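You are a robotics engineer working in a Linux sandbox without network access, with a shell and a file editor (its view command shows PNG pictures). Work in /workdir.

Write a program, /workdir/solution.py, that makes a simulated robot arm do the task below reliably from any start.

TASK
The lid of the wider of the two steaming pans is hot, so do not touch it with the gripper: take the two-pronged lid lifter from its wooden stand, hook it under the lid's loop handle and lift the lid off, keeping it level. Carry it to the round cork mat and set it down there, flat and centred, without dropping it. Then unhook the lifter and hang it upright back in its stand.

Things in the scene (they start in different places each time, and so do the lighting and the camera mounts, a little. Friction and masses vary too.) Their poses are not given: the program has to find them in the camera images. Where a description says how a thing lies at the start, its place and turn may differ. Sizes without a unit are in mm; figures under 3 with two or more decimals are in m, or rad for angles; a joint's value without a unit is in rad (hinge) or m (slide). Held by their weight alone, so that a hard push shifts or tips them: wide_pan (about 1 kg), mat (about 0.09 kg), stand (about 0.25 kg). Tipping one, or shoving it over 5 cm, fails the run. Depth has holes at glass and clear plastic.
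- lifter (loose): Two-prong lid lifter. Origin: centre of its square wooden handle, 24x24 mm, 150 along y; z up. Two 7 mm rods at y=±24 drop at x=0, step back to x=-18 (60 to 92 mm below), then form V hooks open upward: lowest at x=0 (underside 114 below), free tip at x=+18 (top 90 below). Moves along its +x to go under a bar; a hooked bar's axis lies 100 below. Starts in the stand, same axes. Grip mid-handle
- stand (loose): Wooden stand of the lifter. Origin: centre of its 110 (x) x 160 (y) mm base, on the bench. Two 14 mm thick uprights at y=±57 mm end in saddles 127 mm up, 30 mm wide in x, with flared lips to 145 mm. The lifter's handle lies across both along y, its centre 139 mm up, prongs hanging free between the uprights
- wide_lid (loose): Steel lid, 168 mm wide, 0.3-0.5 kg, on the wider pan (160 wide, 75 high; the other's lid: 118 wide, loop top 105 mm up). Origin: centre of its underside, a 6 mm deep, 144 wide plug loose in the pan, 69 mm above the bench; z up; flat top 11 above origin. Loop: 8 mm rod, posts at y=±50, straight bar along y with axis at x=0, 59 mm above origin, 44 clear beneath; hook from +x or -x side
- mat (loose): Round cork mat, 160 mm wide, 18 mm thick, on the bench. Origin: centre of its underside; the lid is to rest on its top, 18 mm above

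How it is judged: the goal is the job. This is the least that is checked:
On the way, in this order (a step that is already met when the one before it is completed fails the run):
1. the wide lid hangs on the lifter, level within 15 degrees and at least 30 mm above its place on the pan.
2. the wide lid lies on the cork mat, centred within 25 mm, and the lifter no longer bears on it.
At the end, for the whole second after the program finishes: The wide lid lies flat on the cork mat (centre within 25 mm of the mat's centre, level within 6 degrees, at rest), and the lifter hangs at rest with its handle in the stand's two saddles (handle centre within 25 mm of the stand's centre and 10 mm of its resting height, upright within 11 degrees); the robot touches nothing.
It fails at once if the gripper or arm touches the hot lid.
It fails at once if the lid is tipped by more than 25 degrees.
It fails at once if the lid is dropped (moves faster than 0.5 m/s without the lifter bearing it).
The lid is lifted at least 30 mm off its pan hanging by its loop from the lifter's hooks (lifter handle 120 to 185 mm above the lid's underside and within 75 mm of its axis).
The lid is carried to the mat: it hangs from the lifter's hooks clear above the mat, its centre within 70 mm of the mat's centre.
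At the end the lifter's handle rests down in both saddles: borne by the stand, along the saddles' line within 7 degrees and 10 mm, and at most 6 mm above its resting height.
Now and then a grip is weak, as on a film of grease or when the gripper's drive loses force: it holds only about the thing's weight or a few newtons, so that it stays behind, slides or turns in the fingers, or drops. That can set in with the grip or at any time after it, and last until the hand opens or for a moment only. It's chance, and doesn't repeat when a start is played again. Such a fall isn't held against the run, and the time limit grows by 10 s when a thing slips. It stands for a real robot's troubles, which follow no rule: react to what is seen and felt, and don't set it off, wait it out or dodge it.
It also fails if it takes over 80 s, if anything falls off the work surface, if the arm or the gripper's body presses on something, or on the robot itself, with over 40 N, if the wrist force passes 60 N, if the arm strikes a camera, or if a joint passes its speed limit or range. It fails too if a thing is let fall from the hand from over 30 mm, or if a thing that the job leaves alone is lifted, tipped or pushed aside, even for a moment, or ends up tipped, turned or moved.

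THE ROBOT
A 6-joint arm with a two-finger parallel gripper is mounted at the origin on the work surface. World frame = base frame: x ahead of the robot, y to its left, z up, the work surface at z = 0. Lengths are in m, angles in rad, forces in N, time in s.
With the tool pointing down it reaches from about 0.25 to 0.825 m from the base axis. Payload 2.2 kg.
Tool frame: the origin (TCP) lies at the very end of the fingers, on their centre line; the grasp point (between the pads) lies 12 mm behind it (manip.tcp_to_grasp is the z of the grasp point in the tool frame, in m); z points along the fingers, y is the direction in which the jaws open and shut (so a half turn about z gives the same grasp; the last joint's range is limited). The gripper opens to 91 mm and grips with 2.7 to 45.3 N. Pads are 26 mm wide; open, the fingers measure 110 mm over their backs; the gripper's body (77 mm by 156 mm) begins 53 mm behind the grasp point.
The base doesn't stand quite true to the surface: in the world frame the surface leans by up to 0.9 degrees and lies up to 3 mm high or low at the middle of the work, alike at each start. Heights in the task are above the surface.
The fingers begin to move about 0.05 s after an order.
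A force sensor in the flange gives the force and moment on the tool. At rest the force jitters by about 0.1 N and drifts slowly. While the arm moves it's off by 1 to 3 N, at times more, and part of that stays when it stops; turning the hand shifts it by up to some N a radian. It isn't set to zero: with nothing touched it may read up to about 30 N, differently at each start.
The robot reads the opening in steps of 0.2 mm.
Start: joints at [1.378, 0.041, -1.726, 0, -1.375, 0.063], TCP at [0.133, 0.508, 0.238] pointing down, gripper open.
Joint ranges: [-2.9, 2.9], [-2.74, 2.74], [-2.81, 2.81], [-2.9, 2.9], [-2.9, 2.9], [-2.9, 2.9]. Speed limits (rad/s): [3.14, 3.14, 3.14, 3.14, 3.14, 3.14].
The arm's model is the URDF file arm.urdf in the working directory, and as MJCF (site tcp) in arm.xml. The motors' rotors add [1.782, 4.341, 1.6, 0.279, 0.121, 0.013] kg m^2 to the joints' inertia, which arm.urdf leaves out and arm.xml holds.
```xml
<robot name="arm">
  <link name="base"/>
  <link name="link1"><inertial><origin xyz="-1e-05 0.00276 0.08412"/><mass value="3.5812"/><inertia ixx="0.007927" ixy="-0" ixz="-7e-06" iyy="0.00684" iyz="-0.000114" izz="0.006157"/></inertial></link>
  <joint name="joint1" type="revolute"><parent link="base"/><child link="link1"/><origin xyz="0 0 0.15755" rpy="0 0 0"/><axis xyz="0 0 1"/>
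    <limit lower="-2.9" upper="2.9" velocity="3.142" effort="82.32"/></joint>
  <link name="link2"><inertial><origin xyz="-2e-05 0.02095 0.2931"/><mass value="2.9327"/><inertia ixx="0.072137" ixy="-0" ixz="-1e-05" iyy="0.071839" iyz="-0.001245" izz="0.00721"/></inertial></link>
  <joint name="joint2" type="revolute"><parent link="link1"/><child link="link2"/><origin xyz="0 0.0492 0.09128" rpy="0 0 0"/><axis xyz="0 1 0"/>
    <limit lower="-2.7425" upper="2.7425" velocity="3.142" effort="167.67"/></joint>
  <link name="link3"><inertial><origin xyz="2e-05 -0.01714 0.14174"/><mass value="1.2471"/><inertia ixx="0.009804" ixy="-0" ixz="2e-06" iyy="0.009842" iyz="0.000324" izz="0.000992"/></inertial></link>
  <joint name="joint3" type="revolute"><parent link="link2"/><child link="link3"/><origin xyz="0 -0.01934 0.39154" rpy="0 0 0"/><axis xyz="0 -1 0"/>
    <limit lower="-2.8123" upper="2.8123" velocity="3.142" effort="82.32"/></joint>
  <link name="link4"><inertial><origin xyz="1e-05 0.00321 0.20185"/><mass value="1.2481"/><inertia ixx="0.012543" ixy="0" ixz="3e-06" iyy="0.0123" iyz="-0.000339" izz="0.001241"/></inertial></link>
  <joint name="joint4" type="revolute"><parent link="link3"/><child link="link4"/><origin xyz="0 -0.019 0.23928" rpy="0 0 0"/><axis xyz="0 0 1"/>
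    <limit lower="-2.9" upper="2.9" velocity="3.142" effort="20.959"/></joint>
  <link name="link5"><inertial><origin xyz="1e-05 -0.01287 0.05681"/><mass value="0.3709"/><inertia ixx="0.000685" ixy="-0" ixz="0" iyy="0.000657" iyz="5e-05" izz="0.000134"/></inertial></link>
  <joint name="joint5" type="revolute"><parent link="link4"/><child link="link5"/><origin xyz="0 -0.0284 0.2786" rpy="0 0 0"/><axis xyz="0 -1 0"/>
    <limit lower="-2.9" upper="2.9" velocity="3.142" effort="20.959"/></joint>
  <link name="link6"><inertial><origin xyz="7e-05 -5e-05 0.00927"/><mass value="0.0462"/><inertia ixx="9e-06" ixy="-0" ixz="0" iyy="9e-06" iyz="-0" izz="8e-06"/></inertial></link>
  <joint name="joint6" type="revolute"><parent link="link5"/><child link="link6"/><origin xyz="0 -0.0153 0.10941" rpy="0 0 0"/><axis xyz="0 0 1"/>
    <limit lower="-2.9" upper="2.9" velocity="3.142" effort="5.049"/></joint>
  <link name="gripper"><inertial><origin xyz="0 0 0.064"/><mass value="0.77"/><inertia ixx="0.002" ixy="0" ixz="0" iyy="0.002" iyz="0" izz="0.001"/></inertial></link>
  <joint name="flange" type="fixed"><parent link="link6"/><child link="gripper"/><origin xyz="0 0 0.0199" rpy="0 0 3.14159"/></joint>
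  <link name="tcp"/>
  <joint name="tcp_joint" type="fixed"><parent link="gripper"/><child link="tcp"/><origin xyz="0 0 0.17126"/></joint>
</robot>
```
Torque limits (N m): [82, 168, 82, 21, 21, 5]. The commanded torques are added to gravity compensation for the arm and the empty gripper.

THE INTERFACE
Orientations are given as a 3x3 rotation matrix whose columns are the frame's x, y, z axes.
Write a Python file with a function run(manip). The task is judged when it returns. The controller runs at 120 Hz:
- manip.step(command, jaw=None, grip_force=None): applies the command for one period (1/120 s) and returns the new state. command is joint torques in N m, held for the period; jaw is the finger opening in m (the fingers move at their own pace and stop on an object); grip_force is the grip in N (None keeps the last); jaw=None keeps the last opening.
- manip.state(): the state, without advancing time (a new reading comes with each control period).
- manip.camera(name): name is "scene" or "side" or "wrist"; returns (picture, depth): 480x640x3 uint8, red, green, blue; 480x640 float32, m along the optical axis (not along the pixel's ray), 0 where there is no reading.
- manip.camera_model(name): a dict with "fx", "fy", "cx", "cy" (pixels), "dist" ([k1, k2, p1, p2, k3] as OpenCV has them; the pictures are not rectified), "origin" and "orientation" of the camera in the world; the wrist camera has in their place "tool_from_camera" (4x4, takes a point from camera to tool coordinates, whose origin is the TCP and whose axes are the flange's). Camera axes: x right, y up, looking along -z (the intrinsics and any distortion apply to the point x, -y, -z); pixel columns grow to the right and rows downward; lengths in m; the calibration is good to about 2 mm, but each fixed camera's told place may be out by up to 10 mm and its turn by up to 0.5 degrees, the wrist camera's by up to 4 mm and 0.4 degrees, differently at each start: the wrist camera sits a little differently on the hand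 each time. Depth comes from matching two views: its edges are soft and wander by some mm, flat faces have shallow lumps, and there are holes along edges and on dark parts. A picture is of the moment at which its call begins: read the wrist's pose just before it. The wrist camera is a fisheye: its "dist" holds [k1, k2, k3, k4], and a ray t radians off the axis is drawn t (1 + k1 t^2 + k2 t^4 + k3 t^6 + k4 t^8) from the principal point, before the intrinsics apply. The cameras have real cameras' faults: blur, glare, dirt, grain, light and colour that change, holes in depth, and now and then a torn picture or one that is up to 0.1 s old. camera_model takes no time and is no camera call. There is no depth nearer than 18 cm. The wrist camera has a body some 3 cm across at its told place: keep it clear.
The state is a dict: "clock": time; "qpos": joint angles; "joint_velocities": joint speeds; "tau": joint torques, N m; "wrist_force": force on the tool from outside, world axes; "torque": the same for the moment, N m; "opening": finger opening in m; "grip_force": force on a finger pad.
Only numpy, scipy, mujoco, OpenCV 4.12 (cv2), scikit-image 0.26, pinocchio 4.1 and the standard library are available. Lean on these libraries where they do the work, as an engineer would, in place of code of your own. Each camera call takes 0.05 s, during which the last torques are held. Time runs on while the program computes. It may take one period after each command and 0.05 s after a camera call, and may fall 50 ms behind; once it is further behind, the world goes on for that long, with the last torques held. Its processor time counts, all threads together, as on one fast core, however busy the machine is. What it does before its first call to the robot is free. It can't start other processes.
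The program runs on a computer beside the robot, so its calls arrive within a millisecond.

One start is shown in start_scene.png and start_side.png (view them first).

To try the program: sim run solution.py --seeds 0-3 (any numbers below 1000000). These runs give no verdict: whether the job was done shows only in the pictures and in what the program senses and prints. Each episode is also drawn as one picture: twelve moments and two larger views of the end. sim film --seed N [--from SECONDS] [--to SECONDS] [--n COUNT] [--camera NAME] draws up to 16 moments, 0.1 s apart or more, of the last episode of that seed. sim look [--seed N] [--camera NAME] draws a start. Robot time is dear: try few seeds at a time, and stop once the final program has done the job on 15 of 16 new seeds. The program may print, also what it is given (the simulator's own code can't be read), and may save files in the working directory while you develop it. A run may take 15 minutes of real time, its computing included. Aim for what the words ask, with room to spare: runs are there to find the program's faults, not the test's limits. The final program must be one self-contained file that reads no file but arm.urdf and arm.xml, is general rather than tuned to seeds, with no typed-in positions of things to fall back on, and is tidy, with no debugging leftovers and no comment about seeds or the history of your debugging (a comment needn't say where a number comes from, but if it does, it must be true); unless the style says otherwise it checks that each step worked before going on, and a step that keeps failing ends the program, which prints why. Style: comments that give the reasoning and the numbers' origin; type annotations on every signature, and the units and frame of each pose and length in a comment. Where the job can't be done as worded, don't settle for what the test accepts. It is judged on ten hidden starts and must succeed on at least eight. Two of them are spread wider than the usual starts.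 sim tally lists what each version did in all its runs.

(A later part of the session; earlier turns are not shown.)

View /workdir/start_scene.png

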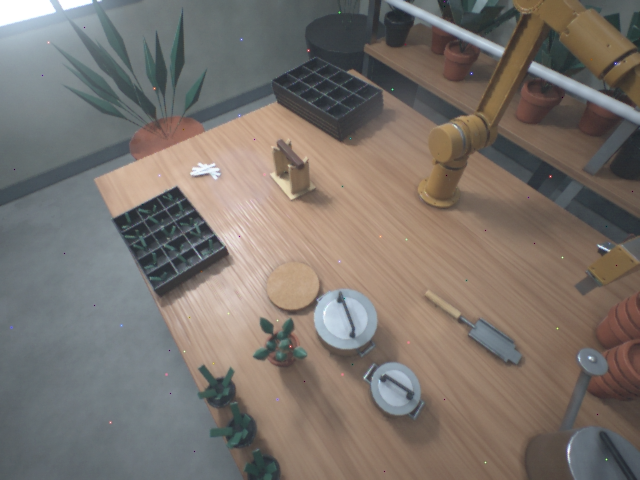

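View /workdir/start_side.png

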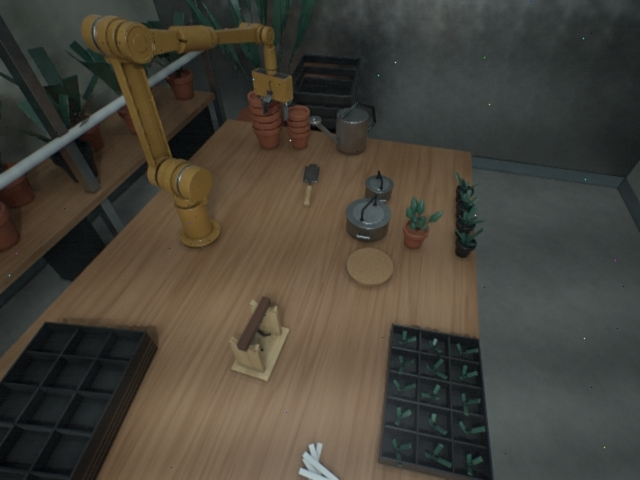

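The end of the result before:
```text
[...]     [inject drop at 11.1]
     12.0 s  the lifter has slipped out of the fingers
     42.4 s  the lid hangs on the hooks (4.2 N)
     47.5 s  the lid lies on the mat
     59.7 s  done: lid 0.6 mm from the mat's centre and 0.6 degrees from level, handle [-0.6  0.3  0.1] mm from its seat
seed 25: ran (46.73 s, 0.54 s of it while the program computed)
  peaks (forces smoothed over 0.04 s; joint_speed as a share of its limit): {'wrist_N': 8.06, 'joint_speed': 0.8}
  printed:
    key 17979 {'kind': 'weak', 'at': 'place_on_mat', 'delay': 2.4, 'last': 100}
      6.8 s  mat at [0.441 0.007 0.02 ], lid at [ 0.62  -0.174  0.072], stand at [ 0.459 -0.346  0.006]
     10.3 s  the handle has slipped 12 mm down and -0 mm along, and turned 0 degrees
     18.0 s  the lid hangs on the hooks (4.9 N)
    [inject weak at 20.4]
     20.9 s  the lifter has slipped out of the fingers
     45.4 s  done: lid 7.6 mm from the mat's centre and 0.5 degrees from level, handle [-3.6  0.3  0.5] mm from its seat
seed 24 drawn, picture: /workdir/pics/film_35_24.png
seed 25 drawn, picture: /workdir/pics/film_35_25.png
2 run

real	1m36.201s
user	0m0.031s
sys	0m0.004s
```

```bash
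cd /workdir; awk 'length>125{print FILENAME": "FNR": "length}' solution.py; sed -n '/^class Job/,$p' solution.py | head -c 29000
```

```bash
cd /workdir; sed -n '/    def hook_reach/,$p' solution.py
```

```text
solution.py: 550: 127
solution.py: 958: 127
solution.py: 1215: 126
class Job:
    """The steps of the task, and what is known of the scene."""

    mat: Array          # pose of the mat's top
    lid: Array          # pose of the lid
    stand: Array        # pose of the stand
    lifter: Array       # pose of the lifter when it was last seen or let go
    grip: Array         # pose of the held lifter in the tool frame
    first_fit: Array    # the handle as seen when it was gripped (tool frame) ...
    first_grip: Array   # ... and the grip at that moment (tool frame)
    scenery: View       # the last close view of the lifter

    def __init__(self, manip: Any) -> None:
        self.arm = Arm(manip)
        self.wrist = Camera("wrist", self.arm)
        self.survey = Survey([Camera(name, self.arm).view() for name in ("scene", "side")], self.arm.pose)
        self.obstacles = self.survey.obstacles      # m; world x, y and height
        self.hot = np.empty((0, 3))                 # m, world: points of the lid while it lies still
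        self.lid_disturbed = False                  # it may have moved since it was measured

    def say(self, text: str) -> None:
        print(f"{self.arm.manip.state()['clock']:5.1f} s  {text}")

    # Moving about.

    def route(self, goal: Array, below: float, radius: float) -> tuple[Array, Array] | None:
        """A way to the tool pose goal, no higher than the obstacles demand: up, across and down.

        What the hand carries reaches below (m) under the TCP and, with a margin, radius (m) around it.
        Returns the joint waypoints of the rise, and the joints at the end of the crossing.
        """
        arm, start, floor = self.arm, self.arm.pose, 0.0
        tops = np.vstack([self.obstacles, self.hot])
        tree = cKDTree(tops[:, :2])
        for _ in range(10):
            rise, fall = (max(0.0, floor - pose[2, 3]) for pose in (start, goal))
            up, over = arm.straight(arm.q, shift(z=rise) @ start), arm.solve(shift(z=fall) @ goal)
            if up is None or over is None:
                break
            way = np.array([arm.forward(q)[:3, 3] for q in np.linspace(up[-1], over, 25)])
            need = [tops[near, 2].max(initial=0.0) for near in tree.query_ball_point(way[:, :2], radius)]
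            lack = np.max(need - way[:, 2]) + below + CLEARANCE
            if lack < 0.002:
                return up, over
            floor = min(way[0, 2], way[-1, 2]) + lack
        return None

    def travel(self, goal: Array, below: float = 0.0, radius: float = 0.11, accel: float = 3.0) -> None:
        """Take the tool along its route to the pose goal, crossing at no more than accel (m/s^2)."""
        arm, route = self.arm, self.route(goal, below, radius)
        if route is None:
            raise Failure(f"no clear way to {goal[:3, 3].round(3)}")
        up, over = route
        # Going up or down swings nothing, and a load that slips should not be flung far.
        vertical, speed = max(accel, 1.2), 0.6 if arm.load else 1.0
        clear = np.allclose(up[0], up[-1], atol=1e-3) or arm.follow(up, 0.3, vertical, KNOCK)
        clear = clear and arm.follow(np.array([arm.q, over]), speed, accel, KNOCK)
        clear = clear and (np.allclose(arm.pose, goal, atol=1e-3) or arm.line(goal, accel=vertical))
        if not clear:
            raise Failure(f"bumped into something on the way to {goal[:3, 3].round(3)}")

    def nearest(self, goals: list[Array]) -> int:
        """Index of the tool pose that is quickest to reach."""
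        efforts = [np.inf if q is None else self.arm.effort(q) for q in map(self.arm.solve, goals)]
        if min(efforts) == np.inf:
            raise Failure(f"{goals[0][:3, 3].round(3)} is out of reach")
        return int(np.argmin(efforts))

    def tool_for(self, lifter: Array) -> Array:
        """Tool pose that puts the held lifter at the pose lifter."""
        return lifter @ np.linalg.inv(self.grip)

    def look(self, place: Array, twist: float = 0.0, z: float = LOOK_Z) -> View:
        """View of place (m, world x and y) from TCP z (m), the hand turned twist (rad) from radial."""
        heading = turn("z", np.arctan2(place[1], place[0]) + twist)
        # With the TCP 55 mm short of it, a thing appears in the middle of the part above the fingers.
        goal = shift(*place, z) @ heading @ shift(x=-0.055) @ turn("x", np.pi)
        reach = np.linalg.norm(goal[:2, 3])
        goal[:2, 3] *= np.clip(reach, 0.26, 0.80) / reach
        self.travel(goal)
        return self.wrist.view()

    # Measuring.

    def locate_mat(self, place: Array) -> Array:
        """Pose of the mat's top near place (m, world x and y)."""
        for twist in (0.0, -1.2, 1.2):
            mat = fit_mat(self.look(place, twist), place)
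            if mat is not None:
                return mat
        raise Failure("the wrist camera does not find the mat")

    def locate_lid(self, place: Array) -> Array:
        """Pose of the lid near place (m, world x and y); later tries look from higher and aside."""
        for aside, z in ((0.0, LOOK_Z), (0.08, 0.34), (-0.08, 0.34)):
            lid = fit_lid(self.look(place + [aside, 0], z=z), place, 0.25)
            if lid is not None:
                return lid
        raise Failure("the wrist camera does not find the wide lid")

    def locate_lifter(self, place: Array, twist: float = 0.0, z: float = LOOK_Z) -> Array:
        """Pose of the lifter near place (m, world x and y), searching around; twist and z as in look."""
        tries = [(0, 0, z), (-0.04, 0, 0.30), (-0.15, 0, 0.36), (0.15, 0, 0.36), (0, 0.15, 0.36), (0, -0.15, 0.36)]
        for dx, dy, z in tries:
            self.scenery = self.look(place + [dx, dy], twist, z)
            lifter = fit_lifter(self.scenery, place, 0.14)
            if lifter is None:
                lifter = fit_lifter(self.scenery, place, 0.35)
            if lifter is None:
                continue
            if np.linalg.norm(lifter[:2, 3] - place - [dx, dy]) < 0.1:
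                return lifter
            # Seen from far aside: measure again from above, which also shows the room around it.
            view = self.look(lifter[:2, 3], twist)
            closer = fit_lifter(view, lifter[:2, 3], 0.14)
            if closer is None:
                return lifter
            self.scenery = view
            return closer
        raise Failure("the wrist camera does not find the lifter")

    def locate_stand(self) -> None:
        """Measure the stand again, as a falling lifter may have knocked it aside."""
        for twist in (0.0, -1.2):
            view = self.look(self.stand[:2, 3], twist, 0.30)
            for reach in (0.09, 0.13, 0.17):
                stand = fit_stand(view, self.stand, reach)
                if stand is not None:
                    self.stand = stand
                    lips = apply(stand, np.array(list(product((-0.035, 0.035), (-0.06, 0, 0.06), (0.151,)))))
                    self.obstacles = np.vstack([self.obstacles, lips])
                    return
        self.say("the stand cannot be measured: taking it to be where it was")

    def measure_scene(self) -> None:
        """Measure the mat, the lid, the lifter and the stand, and correct the wrist camera's mount."""
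        mat_place, lid_place, lifter_place = self.survey.places()
        mat = self.locate_mat(mat_place)
        mat_hand = self.arm.pose[:3, :3]
        lid = self.locate_lid(lid_place)
        lid_hand = self.arm.pose[:3, :3]
        # An error of the camera's mount turns with the hand, so two views of the lifter show it.
        one = self.locate_lifter(lifter_place, 1.25)
        one_hand = self.arm.pose[:3, :3]
        two = self.locate_lifter(one[:2, 3], -1.25)
        two_hand = self.arm.pose[:3, :3]
        error = np.zeros(3)     # m, tool frame
        error[:2] = np.linalg.lstsq((one_hand - two_hand)[:2, :2], (one - two)[:2, 3], rcond=None)[0]
        if np.linalg.norm(error) > 0.012 or one[:3, 0] @ two[:3, 0] < 0.9 or tilt(two) > 0.15:
            raise Failure("two views of the lifter in its stand disagree")
        stand = fit_stand(self.scenery, from_axes(two[:3, 1], UP, two[:3, 3]))
        if stand is None:
            raise Failure("the wrist camera does not find the stand")
        self.wrist.mount = shift(*-error) @ self.wrist.mount
        self.mat = shift(*-mat_hand @ error) @ mat
        self.lifter = shift(*-two_hand @ error) @ two
        self.stand = shift(*-two_hand @ error) @ stand
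        # The lid moves, so it leaves the map of obstacles; its pan stays.
        on_pan = np.linalg.norm(self.obstacles[:, :2] - lid_place, axis=1) < LID_RADIUS - 0.005
        self.obstacles[on_pan, 2] = PAN_HEIGHT + LID_TOP
        self.note_lid(shift(*-lid_hand @ error) @ lid)
        self.say(f"mat at {self.mat[:3, 3].round(3)}, lid at {self.lid[:3, 3].round(3)}, "
                 f"stand at {self.stand[:3, 3].round(3)}")

    def note_lid(self, lid: Array) -> None:
        """Record that the lid lies at that pose."""
        self.lid = lid
        self.hot = apply(lid, np.vstack([LOOP, LID_FACE]))

    def lid_on_mat(self) -> bool:
        """Whether the lid lies on the mat, well within what the task allows."""
        return (apart(self.lid, self.mat) < 0.016 and tilt(self.lid) < np.radians(3)
                and abs(self.lid[2, 3] - self.mat[2, 3]) < 0.005)

    def lifter_in_stand(self) -> bool:
        """Whether the lifter rests in both saddles, well within what the task allows."""
        seat = np.linalg.inv(self.stand @ shift(z=REST_HEIGHT)) @ self.lifter
        return bool((abs(seat[:3, 3]) < [0.006, 0.007, 0.003]).all() and tilt(seat) < np.radians(7)
                    and np.hypot(seat[0, 1], seat[2, 1]) < np.sin(np.radians(4)))

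    def grip_is_sound(self) -> bool:
        """Update the grip from the wrist picture; False if it has shifted or lost its force."""
        state = self.arm.manip.state()
        for _ in range(2):      # a shift must show in a second picture too: one may be torn
            if self.arm.manip.state()["opening"] < 0.75 * HANDLE_WIDTH:
                raise Dropped
            fit = fit_held_handle(self.wrist.view(), self.first_fit, False)
            change = fit @ np.linalg.inv(self.first_fit)
            # Judged where the handle is seen; the limits are about twice the fit's scatter.
            along, _, down = (fit - self.first_fit)[:3] @ [0.049, 0, 0, 1]
            if abs(down) < 0.003 and abs(along) < 0.004 and tilt(change) < np.radians(6):
                self.grip = self.first_grip
                if state["grip_force"] > GRIP_FORCE / 2:
                    return True
                self.say(f"the grip has fallen to {state['grip_force']:.1f} N")
                return False
        self.grip = change @ self.first_grip
        self.say(f"the handle has slipped {1000 * down:.0f} mm down and {1000 * along:.0f} mm along, "
                 f"and turned {np.degrees(tilt(change)):.0f} degrees")
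        return False

    def lid_is_at(self, z: float, lid_load: float) -> bool:
        """Whether the lid is level with the handle z (m) above its origin.

        Where depth is missing, lid_load (N, the part of the wrist force due to the lid) decides.
        """
        lifter = self.arm.pose @ self.grip
        top = lid_under(self.wrist.view(), lifter)
        if top is None:
            return (lid_load > LID_WEIGHT / 2) == (z == HANG_Z)
        return abs(-local(lifter, top[:3, 3])[2] + LID_TOP - z) < 0.006 and tilt(top) < np.radians(10)

    # Handling the lifter.

    def beside_stand(self) -> Array:
        """The obstacles (m; world x, y and height) other than the stand."""
        return self.obstacles[np.linalg.norm(self.obstacles[:, :2] - self.stand[:2, 3], axis=1) > 0.11]

    def handle_grasps(self) -> Iterator[tuple[Array, float]]:
        """Tool poses and openings (m) for the handle's middle from its uppermost face, best first."""
        lifter = self.lifter
        if tilt(lifter) < np.radians(5):        # it lies flat in the saddles, whatever its roll measured
            lifter = from_axes(lifter[:3, 1], UP, lifter[:3, 3])
        face = max((lifter @ turn("y", roll) for roll in (0, np.pi / 2, -np.pi / 2)), key=lambda pose: pose[2, 2])
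        # Square to the face is best; failing that the hand stays more upright and the jaws roll the
        # handle. A deep grip leaves a slipping handle the longest way to go before it is lost.
        for ease, depth, jaw in product(np.radians([0, 8, 16]), np.linspace(0.020, 0.002, 7), (JAW_OPEN, JAW_TIGHT)):
            aim = face @ turn("y", np.copysign(ease, face[2, 0])) @ turn("z", np.pi / 2)
            yield aim @ turn("x", np.pi) @ shift(z=depth), jaw

    def prong_grasps(self) -> Iterator[tuple[Array, float]]:
        """Tool poses and openings (m) across both prongs of a lifter on its side, best first."""
        # (x, z) in the lifter's frame: from the knees, where it balances, towards the heels.
        places = [(0, -0.042), (-0.009, -0.051), (-0.018, -0.066), (-0.018, -0.080)]
        for (x, z), lean, depth in product(places, np.radians([0, 15, -15, 30, -30]), (0.012, 0.007, 0.002)):
            place = apply(self.lifter, np.array([x, 0, z]))
            yield from_axes(self.lifter[:3, 1], -UP, place) @ turn("y", lean) @ shift(z=depth), JAW_PRONGS

    def first_safe(self, candidates: Iterator[tuple[Array, float]]) -> tuple[Array, float] | None:
        """The first grasp (tool pose, opening in m), either way round, that has room and is in reach."""
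        seen = self.scenery.points[self.scenery.solid][::3]
        seen = seen[(self.scenery.height(seen) > 0.005) & (np.linalg.norm(seen - self.lifter[:3, 3], axis=1) < 0.25)]
        own = (abs(local(self.lifter, seen)) < [0.019, 0.082, 0.019]).all(axis=1)
        own |= cKDTree(apply(self.lifter, RODS)).query(seen, distance_upper_bound=0.01)[0] < 0.01
        seen, tall = seen[~own], self.beside_stand()
        tall = tall[tall[:, 2] > 0.1]           # these may stand outside the wrist camera's view
        for grasp, jaw in candidates:
            tips = np.array(list(product((-0.013, 0.013), (-jaw / 2 - 0.01, jaw / 2 + 0.01), (0,))))    # m, tool frame
            safe = [pose for pose in (grasp, grasp @ turn("z", np.pi))
                    if self.scenery.height(apply(pose, tips)).min() > 0.003
                    and hand_hits(pose, self.hot, 0.006, jaw) + hand_hits(pose, tall, 0.005, jaw) == 0
                    and hand_hits(pose, seen, 0.003, jaw) < 6       # a few points are depth noise
                    and self.arm.solve(pose) is not None]
            if safe:
                return safe[self.nearest(safe)], jaw
        return None

    def close_on(self, grasp: Array, jaw: float, width: float) -> bool:
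        """Go to the tool pose grasp, open jaw (m), and grip a part of that width (m), or draw back."""
        arm = self.arm
        arm.manip.step(np.zeros(6), jaw=jaw)
        self.travel(grasp @ shift(z=-0.045))
        # The last part is slow because the fingertips may meet the bench.
        if arm.line(grasp @ shift(z=-0.005), speed=0.1, guard=TOUCH):
            if not arm.line(grasp, speed=0.02, guard=TOUCH):
                arm.line(arm.pose @ shift(z=-0.001))
            # A handle that cannot roll until it is raised holds the jaws some mm wider.
            if -0.003 < arm.set_jaw(0.0) - width < 0.007:
                self.grip = np.linalg.inv(arm.pose) @ self.lifter
                self.grip[1, 3] = 0         # the jaws have centred it
                arm.load = LIFTER_WEIGHT
                return True
        self.say("missed the lifter")
        self.let_go(jaw)
        return False

    def take_lifter(self) -> bool:
        """Grip the lifter's handle where it was last seen. False, the hand empty, if that is not done."""
        plan = self.first_safe(self.handle_grasps())
        if plan is None:
            self.clear_lifter()
        if plan is None or not self.close_on(*plan, HANDLE_WIDTH):
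            return False
        self.note_grip()
        return True

    def note_grip(self) -> None:
        """Record a fresh grip on the handle, as the reference for later slips."""
        self.grip = self.first_grip = frame(np.rint(self.grip[:3, :3]), self.grip[:3, 3])   # squared by the pads
        self.first_fit = fit_held_handle(self.wrist.view(), shift(*self.grip[:3, 3]), True)

    def regrip(self) -> None:
        """Put the barely raised lifter back in its saddles, open the hand, and grip and raise it anew."""
        arm = self.arm
        grasp = shift(z=-TRIAL_LIFT) @ arm.pose
        raised = (arm.pose @ self.grip - self.lifter)[2, 3]
        if raised > 0.003:
            arm.line(shift(z=0.002 - raised) @ arm.pose, speed=0.04, guard=TOUCH)
        arm.load = 0.0
        arm.set_jaw(JAW_TIGHT)
        arm.line(grasp, speed=0.06, guard=TOUCH)
        arm.set_jaw(0.0)
        arm.load, self.grip = LIFTER_WEIGHT, self.first_grip
        self.note_grip()
        self.free_lifter()

    def clear_lifter(self) -> None:
        """Take a fallen lifter whose handle is hemmed in by its prongs, and lay it on open ground."""
        plan = self.first_safe(self.prong_grasps()) if abs(self.lifter[2, 0]) > 0.6 else None
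        if plan is None:
            raise Failure("the lifter lies where the hand cannot take it safely")
        if not self.close_on(*plan, 2 * (PRONG_Y + ROD_RADIUS)):
            return
        self.say("moving the lifter to open ground")
        self.free_lifter()
        # The nearest spot well within reach that has 140 mm of room all round, or else the roomiest.
        spots = np.array([[r * np.cos(angle), r * np.sin(angle)]
                          for r in np.arange(0.32, 0.72, 0.02) for angle in np.radians(np.arange(-60, 61, 3))])
        room = cKDTree(np.vstack([self.obstacles, self.hot])[:, :2]).query(spots, k=5)[0][:, -1]
        spot = spots[np.argmax(20 * room.clip(max=0.14) - np.linalg.norm(spots - self.lifter[:2, 3], axis=1))]
        # It rests on its handle and its prongs, which raises the prongs by some 7 degrees.
        swing = np.arctan2(spot[1], spot[0]) - np.arctan2(self.lifter[1, 3], self.lifter[0, 3])
        side = np.sign(self.lifter[2, 0])
        level = np.cross((turn("z", swing) @ self.lifter)[:3, 1], -side * UP)
        lying = from_axes(np.cross(level, side * UP), level, np.r_[spot, 0]) @ turn("y", -side * np.radians(7)) @ shift(z=0.03)
        lying[2, 3] += 0.013 - self.scenery.height(lying[:3, 3])
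        self.travel(shift(z=0.008) @ self.tool_for(lying), 0.02, 0.14, 1.5)
        self.arm.line(shift(z=-0.003) @ self.tool_for(lying), speed=0.015, guard=TOUCH)
        self.lifter = self.arm.pose @ self.grip
        self.let_go(JAW_PRONGS)

    def let_go(self, jaw: float = JAW_OPEN) -> None:
        """Open the hand to jaw (m) and draw it back along the fingers."""
        self.arm.load = 0.0
        self.arm.set_jaw(jaw)
        self.arm.line(self.arm.pose @ shift(z=-0.045), speed=0.15)

    def snag(self, way: list[Array]) -> float:
        """How far (m) the held lifter's rods fall short of a 6 mm gap from the lid's loop.

        The lifter goes through the poses in way and then straight up.
        """
        stops = [apply(pose, RODS) for pose in (self.arm.pose @ self.grip, *way, shift(z=0.1) @ way[-1])]
        path = np.vstack([np.linspace(a, b, 30) for a, b in zip(stops[:-1], stops[1:])])
        wanted = ROD_RADIUS + 0.004 + 0.006     # between the rods' axes
        gaps = cKDTree(apply(self.lid, LOOP)).query(path, distance_upper_bound=wanted)[0].min(axis=1)
        lack = np.maximum(0, wanted - gaps)
        return float(lack[20:].max() + lack.mean())     # it may start out touching

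    def ways_out(self) -> Iterator[list[Array]]:
        """Ways to draw the held lifter out of the lid's loop: a pose to take, and one to pull to."""
        held, normal = self.arm.pose @ self.grip, self.lid[:3, 2]
        poses = [shift(z=0.002) @ held]
        # Lying flat, the hooks span 43 mm and jam in the 44 mm gap; tipped on their heels they pass.
        heel = shift(BRACE_X, 0, PRONG[3, 1])
        along = held[:3, 1] - normal * (held[:3, 1] @ normal)
        outward = np.cross(normal, along / np.linalg.norm(along)) * np.sign(held[:3, 0] @ normal)
        for slope in np.radians([35, 45]):
            upward = np.cos(slope) * outward + np.sin(slope) * normal
            tipped = from_axes(along, upward, (held @ heel)[:3, 3]) @ np.linalg.inv(heel)
            tipped = shift(z=LID_TOP + ROD_RADIUS + 0.003 - local(self.lid, apply(tipped, RODS))[:, 2].min()) @ tipped
            if tipped[2, 3] > held[2, 3] and self.arm.straight(self.arm.q, self.tool_for(tipped)) is not None:
                poses.append(tipped)
        jaw = self.arm.manip.state()["opening"]
        for pose, heading, rise in product(poses, np.radians(np.arange(0, 360, 30)), (0.0, 0.04)):
            pull = np.array([0.06 * np.cos(heading), 0.06 * np.sin(heading), rise])
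            tools = [self.tool_for(shift(*part * pull) @ pose) for part in (0, 0.5, 1)]
            if not any(hand_hits(tool, self.hot, 0.005, jaw) for tool in tools):
                yield [pose, shift(*pull) @ pose]

    def free_lifter(self) -> None:
        """Raise the gripped lifter off what it rests on, and out of the lid's loop if it fell there."""
        arm = self.arm
        straight_up = [shift(z=TRIAL_LIFT) @ arm.pose @ self.grip]
        if self.snag(straight_up) == 0:
            arm.line(self.tool_for(straight_up[0]), speed=0.07)
            return
        self.lid_disturbed = True
        way = min([straight_up, *self.ways_out()], key=self.snag)
        # The pan slides at about 4 N, so the pull is guarded below that.
        if self.snag(way) < 0.009 and all(arm.line(self.tool_for(pose), speed=0.07, guard=guard)
                                          for pose, guard in zip(way, (2 * TOUCH, 2.5))):
            before = arm.weigh()
            arm.line(shift(z=0.025) @ arm.pose, speed=0.1)
            if arm.weigh() - before < LID_WEIGHT / 2:       # the lid has not come along
                return
            arm.line(shift(z=-0.025) @ arm.pose, speed=0.05)
        raise Failure("the lifter is caught in the lid's loop and cannot be freed")

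    def seat(self, seat: Array) -> None:
        """From just above the pose seat, lower the lifter until the stand bears it, and let go."""
        # The contact is stiff, some 50 N/mm: at 12 mm/s a period adds only 5 N.
        self.arm.line(shift(z=0.006) @ self.tool_for(seat), speed=0.04, guard=TOUCH)
        if (self.arm.pose @ self.grip)[2, 3] < seat[2, 3] + 0.007:
            self.arm.line(shift(z=-0.004) @ self.tool_for(seat), speed=0.012, guard=TOUCH)
        self.lifter = self.arm.pose @ self.grip
        if self.lifter[2, 3] > seat[2, 3] + 0.022:      # higher than the lips would hold it
            raise Failure("the lifter does not go down into its stand")
        self.let_go()

    def hang_lifter(self) -> None:
        """Hang the upright lifter in the stand, facing as it did at first if the wrist allows."""
        seats = [self.stand @ turn("z", angle) @ shift(z=REST_HEIGHT) for angle in (0, np.pi)]
        seat = next((pose for pose in seats if self.arm.solve(self.tool_for(pose)) is not None), seats[0])
        held = self.arm.pose @ self.grip
        if apart(held, seat) < 0.012 and abs(held[:3, 1] @ seat[:3, 1]) > 0.98:
            seat = max(seats, key=lambda pose: pose[:3, 0] @ held[:3, 0])       # it never left
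        else:
            # Stopping 30 mm short allows for as much of a slip as the fingers can keep.
            self.travel(shift(z=0.030) @ self.tool_for(seat), self.hook_reach(), 0.08, 1.5)
            self.grip_is_sound()
        self.seat(seat)

    def right_lifter(self) -> None:
        """Bring a lifter that was picked up lying on its side into the stand.

        Upright, it would need a level hand low over the bench. So it is set into the flared saddles
        leaning a little; its weight hangs below the handle and rights it as the fingers open.
        """
        arm = self.arm
        others = self.beside_stand()
        load = (HOOK_DROP + 0.01, 0.14)     # m below and around the TCP, however the hand turns
        for lean, angle in product(np.radians([20, 30, 40, 50]), (0, np.pi)):
            # On its edge the square handle's centre stands higher.
            rest = shift(z=REST_HEIGHT + HANDLE_WIDTH / 2 * (np.cos(lean) + np.sin(lean) - 1))
            seat = self.stand @ turn("z", angle) @ rest @ turn("y", lean * np.sign(self.grip[2, 0]))
            tool = self.tool_for(seat)
            over, back = shift(z=0.15) @ tool, tool @ shift(z=-0.045)
            if hand_hits(tool, others, 0.02) or hand_hits(back, others, 0.02):
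                continue
            route = self.route(over, *load)
            path = None if route is None else arm.straight(route[1], tool)
            for goal in (back, shift(z=0.08) @ back):
                path = None if path is None else arm.straight(path[-1], goal)
            if path is not None:
                self.travel(over, *load, accel=1.5)
                arm.line(shift(z=0.020) @ tool, speed=0.2)
                self.seat(seat)
                arm.line(shift(z=0.08) @ arm.pose)
                return
        raise Failure("no way to bring the fallen lifter into its stand")

    def hook_reach(self) -> float:
        """How far (m) the hooks hang below the TCP."""
        return float(self.grip[2, 3] + HOOK_DROP)

    # Handling the lid.

    def unhook(self, lid: Array) -> None:
        """Take the hooks out of the loop of the lid, whose pose has its x axis the way they entered."""
        for x in (0.0, BESIDE_X):
            self.arm.line(self.tool_for(lid @ shift(x, 0, PASS_Z)), speed=0.07, guard=2 * TOUCH)
            self.arm.load = LIFTER_WEIGHT
        if local(lid, (self.arm.pose @ self.grip)[:3, 3])[0] > BESIDE_X + 0.012:
            raise Failure("the hooks do not come out of the lid's loop")

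    def hook_lid(self) -> Array | None:
        """Hook the lid and raise it 10 mm. Returns its resting pose, x the way the hooks entered.

        Returns None, the hooks free and the lid lying, if the grip or the hooking proves unsound.
        """
        arm = self.arm
        sides = [self.lid, self.lid @ turn("z", np.pi)]
        lid = sides[self.nearest([self.tool_for(pose @ shift(z=PASS_Z)) for pose in sides])]
        beside = lid @ shift(BESIDE_X, 0, PASS_Z)
        self.travel(shift(z=0.025) @ self.tool_for(beside), self.hook_reach(), 0.08, 1.5)
        if not self.grip_is_sound():
            return None
        self.lid_disturbed = True
        if not arm.line(self.tool_for(beside), speed=0.06, guard=TOUCH):
            self.say("the hooks met something beside the loop")
            return None
        empty = arm.weigh()
        if not arm.line(self.tool_for(lid @ shift(z=PASS_Z)), speed=0.09, guard=TOUCH):
            self.say("the hooks met something on their way into the loop")
            arm.line(self.tool_for(beside), speed=0.07)
            return None
        # The lid's weight is the test of the grip, made where a slip costs nothing.
        arm.line(self.tool_for(lid @ shift(z=HANG_Z + 0.010)), speed=0.06)
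        arm.load = LIFTER_WEIGHT + LID_WEIGHT
        lid_load = arm.weigh() - empty
        if self.grip_is_sound() and self.lid_is_at(HANG_Z, lid_load):
            self.say(f"the lid hangs on the hooks ({lid_load:.1f} N)")
            return lid
        self.say("the lid does not hang securely")
        self.unhook(lid)
        return None

    def place_on_mat(self, lid: Array) -> Array:
        """Pose on the mat for the lid now at the pose lid, turned so the hand clears what is near."""
        swing = np.arctan2(self.mat[1, 3], self.mat[0, 3]) - np.arctan2(lid[1, 3], lid[0, 3])
        options = []
        for angle in np.radians([0, 30, -30, 60, -60, 90, -90, 135, -135]):
            place = from_axes((turn("z", swing + angle) @ lid)[:3, 1], UP, self.mat[:3, 3])
            tools = [self.tool_for(place @ shift(x, 0, PASS_Z)) for x in (0, BESIDE_X)]
            if all(self.arm.solve(tool) is not None for tool in tools):
                options.append((sum(hand_hits(tool, self.obstacles, CLEARANCE) for tool in tools), place))
                if options[-1][0] == 0:
                    break
        if not options:
            raise Failure("the mat is out of reach")
        return min(options, key=itemgetter(0))[1]

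    def move_lid(self) -> None:
        """Hook the lid, carry it to the mat and unhook it; the hooks are free on return."""
        arm = self.arm
        lid = self.hook_lid()
        if lid is None:
            return
        place = self.place_on_mat(lid)
        self.hot = np.empty((0, 3))
        try:
            arm.line(self.tool_for(from_axes(lid[:3, 1], UP, lid[:3, 3]) @ shift(z=HANG_Z + 0.050)), accel=1.0)
            # The lid swings on its bar: 0.7 m/s^2 tips it by 4 degrees.
```

```text
    def hook_reach(self) -> float:
        """How far (m) the hooks hang below the TCP."""
        return float(self.grip[2, 3] + HOOK_DROP)

    # Handling the lid.

    def unhook(self, lid: Array) -> None:
        """Take the hooks out of the loop of the lid, whose pose has its x axis the way they entered."""
        for x in (0.0, BESIDE_X):
            self.arm.line(self.tool_for(lid @ shift(x, 0, PASS_Z)), speed=0.07, guard=2 * TOUCH)
            self.arm.load = LIFTER_WEIGHT
        if local(lid, (self.arm.pose @ self.grip)[:3, 3])[0] > BESIDE_X + 0.012:
            raise Failure("the hooks do not come out of the lid's loop")

    def hook_lid(self) -> Array | None:
        """Hook the lid and raise it 10 mm. Returns its resting pose, x the way the hooks entered.

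        Returns None, the hooks free and the lid lying, if the grip or the hooking proves unsound.
        """
        arm = self.arm
        sides = [self.lid, self.lid @ turn("z", np.pi)]
        lid = sides[self.nearest([self.tool_for(pose @ shift(z=PASS_Z)) for pose in sides])]
        beside = lid @ shift(BESIDE_X, 0, PASS_Z)
        self.travel(shift(z=0.025) @ self.tool_for(beside), self.hook_reach(), 0.08, 1.5)
        if not self.grip_is_sound():
            return None
        self.lid_disturbed = True
        if not arm.line(self.tool_for(beside), speed=0.06, guard=TOUCH):
            self.say("the hooks met something beside the loop")
            return None
        empty = arm.weigh()
        if not arm.line(self.tool_for(lid @ shift(z=PASS_Z)), speed=0.09, guard=TOUCH):
            self.say("the hooks met something on their way into the loop")
            arm.line(self.tool_for(beside), speed=0.07)
            return None
        # The lid's weight is the test of the grip, made where a slip costs nothing.
        arm.line(self.tool_for(lid @ shift(z=HANG_Z + 0.010)), speed=0.06)
        arm.load = LIFTER_WEIGHT + LID_WEIGHT
        lid_load = arm.weigh() - empty
        if self.grip_is_sound() and self.lid_is_at(HANG_Z, lid_load):
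            self.say(f"the lid hangs on the hooks ({lid_load:.1f} N)")
            return lid
        self.say("the lid does not hang securely")
        self.unhook(lid)
        return None

    def place_on_mat(self, lid: Array) -> Array:
        """Pose on the mat for the lid now at the pose lid, turned so the hand clears what is near."""
        swing = np.arctan2(self.mat[1, 3], self.mat[0, 3]) - np.arctan2(lid[1, 3], lid[0, 3])
        options = []
        for angle in np.radians([0, 30, -30, 60, -60, 90, -90, 135, -135]):
            place = from_axes((turn("z", swing + angle) @ lid)[:3, 1], UP, self.mat[:3, 3])
            tools = [self.tool_for(place @ shift(x, 0, PASS_Z)) for x in (0, BESIDE_X)]
            if all(self.arm.solve(tool) is not None for tool in tools):
                options.append((sum(hand_hits(tool, self.obstacles, CLEARANCE) for tool in tools), place))
                if options[-1][0] == 0:
                    break
        if not options:
            raise Failure("the mat is out of reach")
        return min(options, key=itemgetter(0))[1]

    def move_lid(self) -> None:
        """Hook the lid, carry it to the mat and unhook it; the hooks are free on return."""
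        arm = self.arm
        lid = self.hook_lid()
        if lid is None:
            return
        place = self.place_on_mat(lid)
        self.hot = np.empty((0, 3))
        try:
            arm.line(self.tool_for(from_axes(lid[:3, 1], UP, lid[:3, 3]) @ shift(z=HANG_Z + 0.050)), accel=1.0)
            # The lid swings on its bar: 0.7 m/s^2 tips it by 4 degrees.
            self.travel(self.tool_for(place @ shift(z=HANG_Z + 0.020)), self.grip[2, 3] + HANG_Z, LID_RADIUS + 0.03, 0.7)
            self.grip_is_sound()
        except Dropped:
            self.note_lid(arm.pose @ self.grip @ shift(z=-HANG_Z))
            raise
        self.note_lid(place)
        loaded = arm.weigh()
        # The lid lands in mid-move at under 50 mm/s; the hooks go on down and leave its bar.
        arm.line(self.tool_for(place @ shift(z=PASS_Z)), speed=0.05, guard=2 * TOUCH)
        arm.load = LIFTER_WEIGHT
        lid_load = LID_WEIGHT + arm.weigh() - loaded
        self.grip_is_sound()
        if self.lid_is_at(PASS_Z, lid_load):
            self.say("the lid lies on the mat")
        else:
            self.say("the lid does not lie as expected: it will be measured again")
        self.unhook(place)

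    # The whole job.

    def attempt(self) -> None:
        """Take the lifter, move the lid if that is still to do, and put the lifter in the stand."""
        if not self.take_lifter():
            return
        self.free_lifter()
        if self.grip[2, 2] == 0:            # the prongs stick out sideways from the hand
            self.right_lifter()
            return
        sound = self.grip_is_sound()
        for _ in range(3):
            if not sound and self.lifter_in_stand():
                self.regrip()
                sound = self.grip_is_sound()
        if sound and not self.lid_on_mat():
            self.move_lid()
        self.hang_lifter()

    def inspect(self, fallen: bool) -> None:
        """Measure the lifter again, and whatever else may have moved."""
        self.lifter = self.locate_lifter(self.lifter[:2, 3], z=0.34 if fallen else LOOK_Z)
        stand = fit_stand(self.scenery, self.stand)
        if stand is not None:
            self.stand = stand
        elif fallen and apart(self.lifter, self.stand) < 0.3:
            self.locate_stand()
        if self.lid_disturbed or (fallen and apart(self.lifter, self.lid) < 0.25):
            self.note_lid(self.locate_lid(self.lid[:2, 3]))
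            self.lid_disturbed = False
        if fallen and not self.lid_on_mat() and min(apart(self.lid, self.mat), apart(self.lifter, self.mat)) < 0.18:
            mat = fit_mat(self.look(self.mat[:2, 3]), self.mat[:2, 3])
            self.mat = self.mat if mat is None else mat

    def perform(self) -> None:
        """Repeat until the cameras show the job done. Opening the hand renews a weak grip."""
        self.measure_scene()
        for _ in range(8):
            fallen = False
            try:
                self.attempt()
            except Dropped:
                self.say("the lifter has slipped out of the fingers")
                self.lifter, fallen = self.arm.pose @ self.grip, True
                self.let_go()
            self.inspect(fallen)
            if self.lid_on_mat() and self.lifter_in_stand():
                self.say(f"done: lid {1000 * apart(self.lid, self.mat):.1f} mm from the mat's centre and "
                         f"{np.degrees(tilt(self.lid)):.1f} degrees from level, handle "
                         f"{(1000 * local(self.stand @ shift(z=REST_HEIGHT), self.lifter[:3, 3])).round(1)} mm from its seat")
                return
        raise Failure("the job is not done after eight attempts")


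def run(manip: Any) -> None:
    """Do the task, or print why it cannot be done."""
    cv2.setNumThreads(1)
    try:
        Job(manip).perform()
    except Failure as failure:
        print(f"stopped: {failure}")
```

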